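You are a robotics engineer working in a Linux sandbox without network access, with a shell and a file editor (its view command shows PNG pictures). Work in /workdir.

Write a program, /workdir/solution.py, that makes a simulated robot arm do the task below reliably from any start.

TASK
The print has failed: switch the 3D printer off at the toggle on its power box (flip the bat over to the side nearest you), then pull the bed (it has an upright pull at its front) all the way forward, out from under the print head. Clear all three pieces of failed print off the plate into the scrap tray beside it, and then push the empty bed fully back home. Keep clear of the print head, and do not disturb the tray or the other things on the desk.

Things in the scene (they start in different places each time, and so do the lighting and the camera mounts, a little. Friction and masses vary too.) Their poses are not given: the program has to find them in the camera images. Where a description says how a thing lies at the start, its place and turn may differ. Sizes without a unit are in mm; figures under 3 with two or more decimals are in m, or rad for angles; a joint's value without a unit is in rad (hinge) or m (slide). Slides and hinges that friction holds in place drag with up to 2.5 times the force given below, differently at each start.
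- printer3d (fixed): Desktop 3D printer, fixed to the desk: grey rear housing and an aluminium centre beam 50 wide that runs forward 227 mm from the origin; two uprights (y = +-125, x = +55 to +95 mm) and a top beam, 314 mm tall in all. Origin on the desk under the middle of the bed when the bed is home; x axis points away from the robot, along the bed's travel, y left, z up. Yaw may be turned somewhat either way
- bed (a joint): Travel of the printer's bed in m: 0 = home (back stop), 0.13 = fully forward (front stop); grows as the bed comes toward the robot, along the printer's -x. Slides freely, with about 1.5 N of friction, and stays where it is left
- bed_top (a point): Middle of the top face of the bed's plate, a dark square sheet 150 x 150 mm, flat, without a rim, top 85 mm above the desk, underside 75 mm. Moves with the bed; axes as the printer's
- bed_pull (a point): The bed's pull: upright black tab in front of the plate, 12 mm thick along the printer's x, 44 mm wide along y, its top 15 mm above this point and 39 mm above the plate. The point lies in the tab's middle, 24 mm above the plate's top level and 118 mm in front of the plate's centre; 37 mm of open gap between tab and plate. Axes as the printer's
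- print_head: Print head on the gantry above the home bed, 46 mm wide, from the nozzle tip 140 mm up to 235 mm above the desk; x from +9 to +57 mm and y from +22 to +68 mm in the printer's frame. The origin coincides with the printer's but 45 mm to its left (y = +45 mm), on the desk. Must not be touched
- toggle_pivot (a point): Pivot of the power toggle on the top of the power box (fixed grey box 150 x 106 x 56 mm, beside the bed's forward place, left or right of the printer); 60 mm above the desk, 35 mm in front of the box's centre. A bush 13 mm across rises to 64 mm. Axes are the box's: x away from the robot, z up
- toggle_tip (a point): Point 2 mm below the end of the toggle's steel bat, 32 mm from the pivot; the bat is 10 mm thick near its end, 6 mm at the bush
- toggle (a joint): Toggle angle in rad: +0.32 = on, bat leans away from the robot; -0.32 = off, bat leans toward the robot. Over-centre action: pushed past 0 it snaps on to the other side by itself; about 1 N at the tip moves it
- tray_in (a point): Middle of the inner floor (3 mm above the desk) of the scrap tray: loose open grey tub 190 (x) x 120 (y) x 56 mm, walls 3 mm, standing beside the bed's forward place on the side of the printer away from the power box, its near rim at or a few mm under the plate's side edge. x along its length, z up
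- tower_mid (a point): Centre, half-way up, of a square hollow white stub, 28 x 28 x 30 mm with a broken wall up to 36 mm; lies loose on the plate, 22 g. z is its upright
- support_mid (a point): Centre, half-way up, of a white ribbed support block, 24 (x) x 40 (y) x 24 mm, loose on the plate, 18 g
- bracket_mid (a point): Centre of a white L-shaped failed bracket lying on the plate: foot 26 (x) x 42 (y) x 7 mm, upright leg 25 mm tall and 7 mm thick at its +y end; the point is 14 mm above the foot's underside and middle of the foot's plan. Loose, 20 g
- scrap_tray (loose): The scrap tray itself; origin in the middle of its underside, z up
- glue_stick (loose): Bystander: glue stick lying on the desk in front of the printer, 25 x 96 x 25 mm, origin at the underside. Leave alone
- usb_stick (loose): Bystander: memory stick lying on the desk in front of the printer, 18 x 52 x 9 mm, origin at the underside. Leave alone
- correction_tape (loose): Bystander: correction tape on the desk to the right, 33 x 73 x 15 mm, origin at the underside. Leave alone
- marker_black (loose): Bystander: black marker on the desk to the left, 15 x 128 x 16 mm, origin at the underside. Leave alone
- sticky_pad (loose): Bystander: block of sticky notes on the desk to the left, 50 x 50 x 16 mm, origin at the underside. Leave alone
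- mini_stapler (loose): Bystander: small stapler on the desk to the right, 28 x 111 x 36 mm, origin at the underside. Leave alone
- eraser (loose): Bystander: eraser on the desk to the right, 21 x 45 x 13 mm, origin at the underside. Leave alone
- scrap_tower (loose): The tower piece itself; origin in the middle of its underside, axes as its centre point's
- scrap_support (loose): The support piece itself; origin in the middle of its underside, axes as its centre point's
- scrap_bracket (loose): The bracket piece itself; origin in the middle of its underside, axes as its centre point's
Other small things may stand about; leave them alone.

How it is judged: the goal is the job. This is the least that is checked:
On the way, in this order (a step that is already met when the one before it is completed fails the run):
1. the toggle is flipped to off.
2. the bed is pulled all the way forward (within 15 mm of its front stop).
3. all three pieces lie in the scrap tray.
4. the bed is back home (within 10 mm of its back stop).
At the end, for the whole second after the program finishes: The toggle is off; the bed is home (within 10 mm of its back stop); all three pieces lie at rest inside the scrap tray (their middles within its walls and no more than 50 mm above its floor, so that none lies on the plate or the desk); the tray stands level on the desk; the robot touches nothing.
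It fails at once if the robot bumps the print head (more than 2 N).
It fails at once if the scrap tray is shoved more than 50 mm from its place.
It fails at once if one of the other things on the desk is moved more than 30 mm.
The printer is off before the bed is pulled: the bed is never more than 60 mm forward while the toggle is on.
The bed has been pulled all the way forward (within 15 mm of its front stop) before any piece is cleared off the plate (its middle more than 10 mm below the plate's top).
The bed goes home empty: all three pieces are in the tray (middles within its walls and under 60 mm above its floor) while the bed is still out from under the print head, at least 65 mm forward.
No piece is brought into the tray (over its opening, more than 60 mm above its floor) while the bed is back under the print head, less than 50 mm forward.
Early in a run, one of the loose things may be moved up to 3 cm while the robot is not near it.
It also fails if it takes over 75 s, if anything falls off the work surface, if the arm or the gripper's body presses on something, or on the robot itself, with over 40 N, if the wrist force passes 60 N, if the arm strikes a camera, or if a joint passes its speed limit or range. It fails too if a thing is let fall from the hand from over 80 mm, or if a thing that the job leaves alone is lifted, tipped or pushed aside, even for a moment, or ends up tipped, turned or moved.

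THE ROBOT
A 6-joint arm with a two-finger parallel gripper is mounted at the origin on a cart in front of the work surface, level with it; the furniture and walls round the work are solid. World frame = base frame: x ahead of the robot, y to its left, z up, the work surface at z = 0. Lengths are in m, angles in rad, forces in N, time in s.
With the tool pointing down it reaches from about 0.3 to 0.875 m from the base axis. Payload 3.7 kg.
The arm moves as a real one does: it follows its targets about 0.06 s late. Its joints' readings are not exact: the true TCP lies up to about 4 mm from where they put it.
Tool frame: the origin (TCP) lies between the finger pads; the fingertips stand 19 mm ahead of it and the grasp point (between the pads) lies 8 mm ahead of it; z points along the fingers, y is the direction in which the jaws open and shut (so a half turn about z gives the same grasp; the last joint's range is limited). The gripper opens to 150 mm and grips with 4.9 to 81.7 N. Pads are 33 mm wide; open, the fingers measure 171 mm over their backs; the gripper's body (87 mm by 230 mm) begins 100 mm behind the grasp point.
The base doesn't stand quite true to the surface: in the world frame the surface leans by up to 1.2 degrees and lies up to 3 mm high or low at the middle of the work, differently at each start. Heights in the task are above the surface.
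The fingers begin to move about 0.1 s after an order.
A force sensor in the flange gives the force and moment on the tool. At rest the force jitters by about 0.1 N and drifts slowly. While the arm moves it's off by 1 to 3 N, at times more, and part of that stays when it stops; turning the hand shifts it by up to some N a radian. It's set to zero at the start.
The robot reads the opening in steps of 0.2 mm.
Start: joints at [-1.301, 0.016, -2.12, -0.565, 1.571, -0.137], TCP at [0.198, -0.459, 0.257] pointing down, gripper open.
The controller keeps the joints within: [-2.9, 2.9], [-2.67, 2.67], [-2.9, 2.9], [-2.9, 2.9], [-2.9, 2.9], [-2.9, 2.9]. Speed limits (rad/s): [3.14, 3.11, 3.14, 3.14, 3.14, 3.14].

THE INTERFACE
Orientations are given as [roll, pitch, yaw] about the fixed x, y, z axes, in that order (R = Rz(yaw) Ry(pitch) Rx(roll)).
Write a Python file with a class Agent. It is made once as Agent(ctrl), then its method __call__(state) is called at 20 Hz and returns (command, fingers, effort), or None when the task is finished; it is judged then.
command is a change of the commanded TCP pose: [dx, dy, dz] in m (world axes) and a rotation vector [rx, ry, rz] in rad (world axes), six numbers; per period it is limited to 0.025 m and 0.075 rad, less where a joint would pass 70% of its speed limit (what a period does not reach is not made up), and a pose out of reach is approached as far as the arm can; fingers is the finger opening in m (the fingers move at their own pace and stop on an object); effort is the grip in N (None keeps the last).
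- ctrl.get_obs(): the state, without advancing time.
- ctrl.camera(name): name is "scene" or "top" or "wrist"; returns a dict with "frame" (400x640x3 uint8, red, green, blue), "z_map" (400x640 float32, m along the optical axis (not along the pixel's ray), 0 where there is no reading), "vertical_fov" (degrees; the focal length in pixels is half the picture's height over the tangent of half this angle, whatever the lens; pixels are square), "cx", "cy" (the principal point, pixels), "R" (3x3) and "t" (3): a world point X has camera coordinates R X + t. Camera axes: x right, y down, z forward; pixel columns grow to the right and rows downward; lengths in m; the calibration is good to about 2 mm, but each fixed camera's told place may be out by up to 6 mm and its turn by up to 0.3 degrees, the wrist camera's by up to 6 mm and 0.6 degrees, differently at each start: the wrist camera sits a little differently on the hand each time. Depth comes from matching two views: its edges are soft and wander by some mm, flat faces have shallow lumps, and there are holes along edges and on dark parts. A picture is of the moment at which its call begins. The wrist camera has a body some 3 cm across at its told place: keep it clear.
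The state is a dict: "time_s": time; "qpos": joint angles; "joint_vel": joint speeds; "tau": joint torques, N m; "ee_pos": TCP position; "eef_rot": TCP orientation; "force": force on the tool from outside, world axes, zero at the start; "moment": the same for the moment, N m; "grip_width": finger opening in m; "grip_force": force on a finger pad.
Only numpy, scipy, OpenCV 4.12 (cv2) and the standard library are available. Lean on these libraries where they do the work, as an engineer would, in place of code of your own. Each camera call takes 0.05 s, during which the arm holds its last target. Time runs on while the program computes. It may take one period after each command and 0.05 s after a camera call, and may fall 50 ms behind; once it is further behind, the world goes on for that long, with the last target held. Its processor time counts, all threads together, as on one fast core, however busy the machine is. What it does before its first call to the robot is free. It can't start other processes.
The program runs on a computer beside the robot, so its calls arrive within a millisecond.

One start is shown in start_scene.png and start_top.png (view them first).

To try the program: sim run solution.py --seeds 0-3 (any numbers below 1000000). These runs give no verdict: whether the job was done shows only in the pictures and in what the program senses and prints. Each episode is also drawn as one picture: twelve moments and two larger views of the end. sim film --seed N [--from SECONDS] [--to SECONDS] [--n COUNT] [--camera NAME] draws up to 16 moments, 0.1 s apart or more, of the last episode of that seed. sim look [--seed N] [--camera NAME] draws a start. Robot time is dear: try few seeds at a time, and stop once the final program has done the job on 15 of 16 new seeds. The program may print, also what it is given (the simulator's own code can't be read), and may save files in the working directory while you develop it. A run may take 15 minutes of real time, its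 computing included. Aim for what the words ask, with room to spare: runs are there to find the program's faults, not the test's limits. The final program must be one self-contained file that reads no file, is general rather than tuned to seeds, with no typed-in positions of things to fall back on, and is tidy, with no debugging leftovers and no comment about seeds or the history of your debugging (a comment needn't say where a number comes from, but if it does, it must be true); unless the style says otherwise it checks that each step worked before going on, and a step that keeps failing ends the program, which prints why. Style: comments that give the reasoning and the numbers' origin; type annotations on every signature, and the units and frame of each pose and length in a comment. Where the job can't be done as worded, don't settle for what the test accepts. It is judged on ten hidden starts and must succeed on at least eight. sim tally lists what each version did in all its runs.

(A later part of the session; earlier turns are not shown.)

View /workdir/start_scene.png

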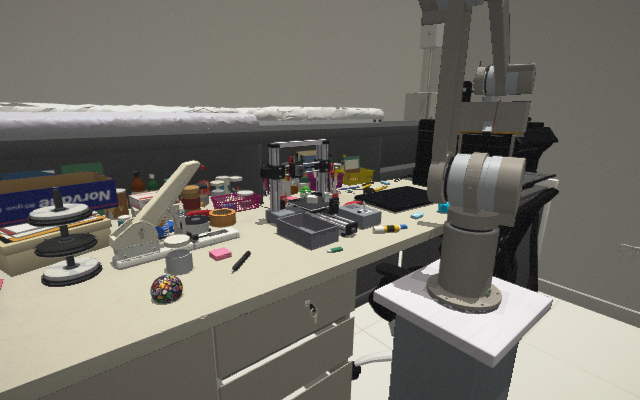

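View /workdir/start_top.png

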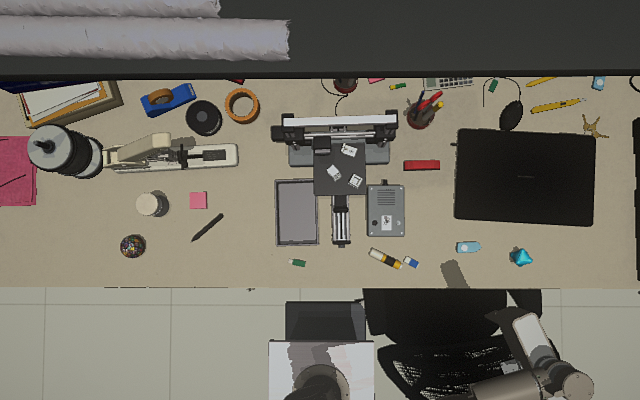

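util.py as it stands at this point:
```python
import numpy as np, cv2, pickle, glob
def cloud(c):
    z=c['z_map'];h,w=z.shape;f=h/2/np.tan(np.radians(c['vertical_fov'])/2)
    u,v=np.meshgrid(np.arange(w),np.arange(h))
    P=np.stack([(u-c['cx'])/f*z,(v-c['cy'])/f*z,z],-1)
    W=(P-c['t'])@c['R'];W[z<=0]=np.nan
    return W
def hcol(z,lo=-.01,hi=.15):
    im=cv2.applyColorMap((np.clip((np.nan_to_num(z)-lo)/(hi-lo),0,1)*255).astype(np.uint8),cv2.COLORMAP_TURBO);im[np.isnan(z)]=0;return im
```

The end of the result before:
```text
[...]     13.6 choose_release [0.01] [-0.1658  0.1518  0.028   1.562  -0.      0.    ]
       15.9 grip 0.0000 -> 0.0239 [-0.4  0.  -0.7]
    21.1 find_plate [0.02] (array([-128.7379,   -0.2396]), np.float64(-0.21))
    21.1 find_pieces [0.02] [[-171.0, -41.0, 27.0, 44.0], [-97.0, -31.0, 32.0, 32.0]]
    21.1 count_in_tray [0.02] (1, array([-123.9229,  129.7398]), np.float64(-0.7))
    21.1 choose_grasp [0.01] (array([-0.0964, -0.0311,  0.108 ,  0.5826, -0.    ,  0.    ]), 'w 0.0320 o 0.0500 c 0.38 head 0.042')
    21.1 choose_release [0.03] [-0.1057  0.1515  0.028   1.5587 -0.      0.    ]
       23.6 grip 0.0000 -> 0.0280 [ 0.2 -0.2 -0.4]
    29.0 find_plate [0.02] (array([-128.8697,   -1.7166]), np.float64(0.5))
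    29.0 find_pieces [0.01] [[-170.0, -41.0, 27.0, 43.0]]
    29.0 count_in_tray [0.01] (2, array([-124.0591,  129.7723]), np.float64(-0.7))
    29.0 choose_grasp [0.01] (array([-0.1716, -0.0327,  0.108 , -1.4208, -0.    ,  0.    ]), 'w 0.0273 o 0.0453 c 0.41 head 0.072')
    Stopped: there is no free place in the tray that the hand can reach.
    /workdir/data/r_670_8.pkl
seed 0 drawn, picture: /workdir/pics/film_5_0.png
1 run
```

```bash
cd /workdir; cat > show.py <<'E'
from util import *
import sys
d=pickle.load(open(sys.argv[1],'rb'));ps=[p for p in d['pics'] if p['name']=='wrist']
cv2.imwrite('v.png',np.vstack([np.hstack([c['frame'][...,::-1],hcol(cloud(c)[...,2])]) for c in ps[-5:]]))
E
python3 show.py data/r_670_8.pkl
cat > trc.py <<'E'
import pickle,sys,numpy as np
np.set_printoptions(precision=1,suppress=True,linewidth=200)
d=pickle.load(open(sys.argv[1],'rb'));o,A=d['F'];f0=None
for t in d['tr']:
    if float(sys.argv[2])<t['time_s']<float(sys.argv[3]):
        if f0 is None:f0=t['force']
        print('%.2f'%t['time_s'],(t['ee_pos']-o)@A*1e3,(t['tgt']-t['ee_pos'])@A*1e3,(t['force']-f0)@A,'%.1f %.1f'%(t['grip_width']*1e3,t['grip_force']))
E
python3 trc.py data/r_670_8.pkl 5.2 6.3;python3 trc.py data/r_670_8.pkl 9.6 12.7
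```

View /workdir/v.png

```text
5.25 [-190.9 -132.5  109.1] [ 0.5  0.2 -4.1] [0. 0. 0.] 77.9 0.0
5.30 [-191.1 -132.4  104.6] [ 0.7  0.1 -2.7] [ 1.   1.4 -1.1] 77.9 0.0
5.35 [-191.4 -132.3  101. ] [ 1.  -0.1 -1. ] [ 0.4  1.9 -0. ] 77.9 0.0
5.40 [-191.5 -132.3   98.8] [ 1.1 -0.1  0.3] [-0.   2.  -1.4] 77.9 0.0
5.45 [-191.3 -132.4   98.2] [ 0.9 -0.   0.8] [ 0.1  1.4 -0.4] 77.9 0.0
5.50 [-191.  -132.5   98.4] [0.6 0.2 0.6] [ 0.1  1.1 -0.3] 77.9 0.0
5.55 [-190.9 -132.5   98.6] [0.5 0.2 0.4] [0.3 1.4 0.1] 77.9 0.0
5.60 [-190.8 -132.6   98.8] [0.4 0.2 0.2] [-0.1  1.2 -0.4] 77.9 0.0
5.65 [-190.7 -132.6   99.1] [ 0.3  0.3 -0.1] [-0.1  1.6 -0.2] 74.2 0.0
5.70 [-190.7 -132.6   99.3] [ 0.3  0.3 -0.3] [ 0.   1.5 -0.4] 67.1 0.0
5.75 [-190.3 -132.7   99.7] [-0.1  0.3 -0.7] [3.  1.7 1.3] 58.8 0.8
5.80 [-190.1 -132.7   99.9] [-0.3  0.4 -0.9] [0.9 1.6 0.1] 50.1 0.3
5.85 [-190.1 -132.7   99.9] [-0.3  0.4 -0.9] [ 0.3  1.6 -0.5] 41.4 0.1
5.90 [-190.2 -132.7   99.9] [-0.3  0.4 -0.9] [-0.1  1.6 -0.7] 32.8 0.0
5.95 [-189.8 -132.7  100. ] [-0.6  0.3 -1. ] [11.8 -0.6 -6.3] 28.4 4.6
6.00 [-189.2 -132.7  100.4] [-1.2  0.3 -1.4] [10.8  0.4 -6.8] 27.1 4.2
6.05 [-189.  -132.6  100.5] [-1.4  0.3 -1.5] [10.   0.3 -7.3] 26.7 4.2
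6.10 [-188.9 -132.6  100.6] [-1.5  0.3 -1.6] [11.8  0.1 -8.9] 26.3 4.8
6.15 [-188.9 -132.6  100.6] [-1.5  0.2 -1.6] [12.2 -0.4 -9.7] 26.3 4.8
6.20 [-189.2 -132.9  100.5] [-1.3  0.5 -1.5] [ 0.3  1.5 -0.3] 29.9 0.0
6.25 [-189.4 -133.   100.4] [-1.1  0.7 -1.4] [ 0.3  1.6 -0.6] 36.0 0.0
9.65 [-122.8   -0.2  120.9] [0.6 0.8 0.1] [0. 0. 0.] 67.9 0.0
9.70 [-122.7   -0.1  121. ] [0.5 0.7 0. ] [-0.3  0.2 -0.3] 67.9 0.0
9.75 [-122.7   -0.   120.9] [0.5 0.6 0.1] [-0.4 -0.  -0.6] 67.9 0.0
9.80 [-122.7    0.1  121. ] [ 0.5  0.6 -0. ] [-0.2  0.4 -0.7] 64.2 0.0
9.85 [-122.7    0.1  121.1] [ 0.5  0.5 -0.1] [ 0.   0.3 -0.2] 57.1 0.0
9.90 [-122.7   -0.3  121.2] [ 0.5  0.9 -0.2] [  3.  -13.1  -7.9] 48.8 7.0
9.95 [-123.4   -2.7  121.1] [ 1.2  3.3 -0.1] [ -0.3  -8.9 -12.6] 44.1 15.0
10.00 [-123.4   -2.7  121.1] [ 1.2  3.3 -0.1] [ -0.7 -11.9 -11.4] 44.1 15.0
10.05 [-123.4   -2.7  121.1] [ 1.1  3.3 -0.1] [ -1.1 -11.6 -11.2] 44.1 15.0
10.10 [-123.4   -2.7  121.1] [ 1.1  3.3 -0.1] [ -1.2 -11.6 -11. ] 44.1 15.0
10.15 [-123.4   -2.7  121.1] [ 1.   3.3 -0.1] [ -0.8 -11.6 -11.2] 44.1 15.0
10.20 [-123.4   -2.7  121.1] [ 0.2  3.3 -0.1] [  1.3 -12.   -8.8] 44.1 15.0
10.25 [-123.9   -2.7  121.1] [-1.2  3.3 -0.1] [  1.7 -11.6  -9.7] 44.1 15.0
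10.30 [-125.4   -2.7  121.1] [-2.9  3.3 -0.1] [  3.1 -11.8  -9.2] 44.1 15.0
10.35 [-128.2   -2.7  121.1] [-4.2  3.3 -0.1] [  3.  -12.1  -9.7] 44.1 15.0
10.40 [-132.3   -2.6  121.1] [-5.   3.2 -0.1] [  2.8 -10.7  -8.9] 44.1 15.0
10.45 [-137.2   -2.6  121.1] [-5.1  3.2 -0.1] [  2.6 -10.5  -9.6] 44.1 15.0
10.50 [-142.4   -2.5  121.1] [-4.9  3.2 -0.1] [  2.6 -11.7  -8.4] 44.1 15.0
10.55 [-147.6   -2.5  121.1] [-4.6  3.1 -0.1] [  2.9 -11.5  -8.9] 44.1 15.0
10.60 [-152.7   -2.5  121.1] [-4.5  3.1 -0.1] [  3.1 -11.6  -9.4] 44.1 15.0
10.65 [-157.8   -2.4  121.1] [-4.5  3.  -0.1] [  3.1 -11.6  -9.3] 44.1 15.0
10.70 [-162.8   -2.4  121.1] [-4.5  3.  -0.1] [  3.4 -11.4  -9.1] 44.1 15.0
10.75 [-167.8   -2.4  121.1] [-4.5  3.  -0.1] [  2.  -11.5  -9.6] 44.1 15.0
10.80 [-172.8   -2.3  121.1] [-4.5  2.9 -0.1] [  1.7 -11.6 -10.2] 44.1 15.0
10.85 [-177.8   -2.3  121.1] [-4.4  2.9 -0.1] [  2.  -11.1 -11. ] 44.1 15.0
10.90 [-182.8   -2.2  121.1] [-4.4  2.9 -0.1] [  3.2 -11.  -10.8] 44.1 15.0
10.95 [-187.8   -2.2  121. ] [-4.4  2.8 -0. ] [  3.3 -11.  -11. ] 44.1 15.0
11.00 [-192.8   -2.2  121.1] [-4.4  2.8 -0.1] [  2.9 -10.5 -11.6] 44.1 15.0
11.05 [-197.8   -2.1  121.1] [-4.4  2.7 -0.1] [  3.6 -10.1 -10.9] 44.1 15.0
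11.10 [-202.8   -2.1  121.1] [-4.4  2.7 -0.1] [  2.3 -11.2 -11.5] 44.1 15.0
11.15 [-207.8   -2.   121.1] [-4.4  2.7 -0.1] [  1.9  -9.9 -11.9] 44.1 15.0
11.20 [-212.9   -2.   121.1] [-4.4  2.6 -0.1] [  1.8  -9.1 -12.1] 44.1 15.0
11.25 [-217.9   -2.   121.1] [-4.3  2.6 -0.1] [  2.4  -9.5 -11.3] 44.1 15.0
11.30 [-222.9   -1.9  121.1] [-4.3  2.6 -0.1] [  1.9 -10.2 -11.2] 44.1 15.0
11.35 [-227.9   -1.9  121.1] [-4.2  2.5 -0.1] [  1.8  -9.4 -11.6] 44.1 15.0
11.40 [-232.7   -1.9  121.1] [-3.6  2.5 -0.1] [  2.2  -9.9 -11.7] 44.1 15.0
11.45 [-237.2   -1.8  121.1] [-2.5  2.4 -0.1] [  1.7 -10.  -12.3] 44.1 15.0
11.50 [-240.7   -1.8  121. ] [-1.   2.4 -0. ] [  1.2  -9.8 -12.7] 44.1 15.0
11.55 [-243.    -1.8  121.1] [ 0.3  2.4 -0.1] [  1.4  -9.5 -11.7] 44.1 15.0
11.60 [-244.1   -1.8  121.1] [ 1.1  2.4 -0.1] [  1.1  -9.5 -12. ] 44.1 15.0
11.65 [-244.3   -1.8  121.1] [ 1.3  2.4 -0.1] [  1.6  -8.9 -12.1] 44.1 15.0
11.70 [-244.3   -1.8  121.1] [ 1.3  2.4 -0.1] [  1.3  -9.1 -12.3] 44.1 15.0
11.75 [-244.3   -1.8  121.1] [ 1.1  2.4 -0.1] [  1.3  -9.2 -11.9] 44.1 15.0
11.80 [-244.4   -1.8  121.1] [ 0.8  2.4 -0.1] [  2.2  -9.1 -12.5] 44.1 15.0
11.85 [-244.5   -1.8  121. ] [ 0.3  2.4 -0. ] [  2.   -9.2 -12.1] 44.1 15.0
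11.90 [-244.9   -1.8  121.1] [-0.1  2.4 -0.1] [  2.7  -9.2 -12.2] 44.1 15.0
11.95 [-245.8   -1.8  121. ] [-0.2  2.4 -0. ] [  3.   -9.3 -12.3] 44.1 15.0
12.00 [-246.7   -1.8  121.1] [-0.3  2.4 -0.1] [  2.4  -9.4 -12.2] 44.1 15.0
12.05 [-247.8   -1.7  121.1] [-0.2  2.4 -0.1] [  1.9  -9.1 -12.5] 44.1 15.0
12.10 [-248.6   -1.7  121.1] [-0.4  2.3 -0.1] [ 14.6 -12.4 -23.6] 44.1 15.0
12.15 [-248.9   -1.7  121.4] [-0.1  2.3 -0.4] [ 17.7 -13.6 -28.1] 44.1 15.0
12.20 [-248.9   -1.7  121.4] [-0.1  2.3 -0.4] [ 16.9 -12.8 -27.6] 44.1 15.0
12.25 [-248.6   -0.5  121.6] [-0.4  1.1 -0.6] [ 0.2  2.  -0.9] 47.7 0.0
12.30 [-248.4   -0.1  121.9] [-0.6  0.8 -0.9] [-0.4  0.9 -1.2] 54.7 0.0
12.35 [-248.4   -0.1  122.1] [-0.6  0.7 -1.1] [ 0.1  0.8 -1. ] 58.2 0.0
12.40 [-248.4   -0.1  122.1] [-0.6  0.7 -1.1] [-0.3  0.9 -0.9] 59.2 0.0
12.45 [-248.5   -0.1  122.1] [-0.5  0.7 -0.8] [-0.4  0.8 -1.1] 59.7 0.0
12.50 [-248.6   -0.   122.5] [-0.4  0.6  0.5] [ 0.7  0.9 -0.8] 59.9 0.0
12.55 [-249.6    0.3  123. ] [0.6 0.3 3.7] [ 0.2  1.1 -1.5] 59.9 0.0
12.60 [-250.7    0.7  125.4] [ 1.7 -0.1  7.6] [ 0.6  1.3 -2.2] 59.9 0.0
12.65 [-251.1    1.   130.7] [ 2.1 -0.4 10.3] [ 0.2  0.9 -2.4] 59.9 0.0
```

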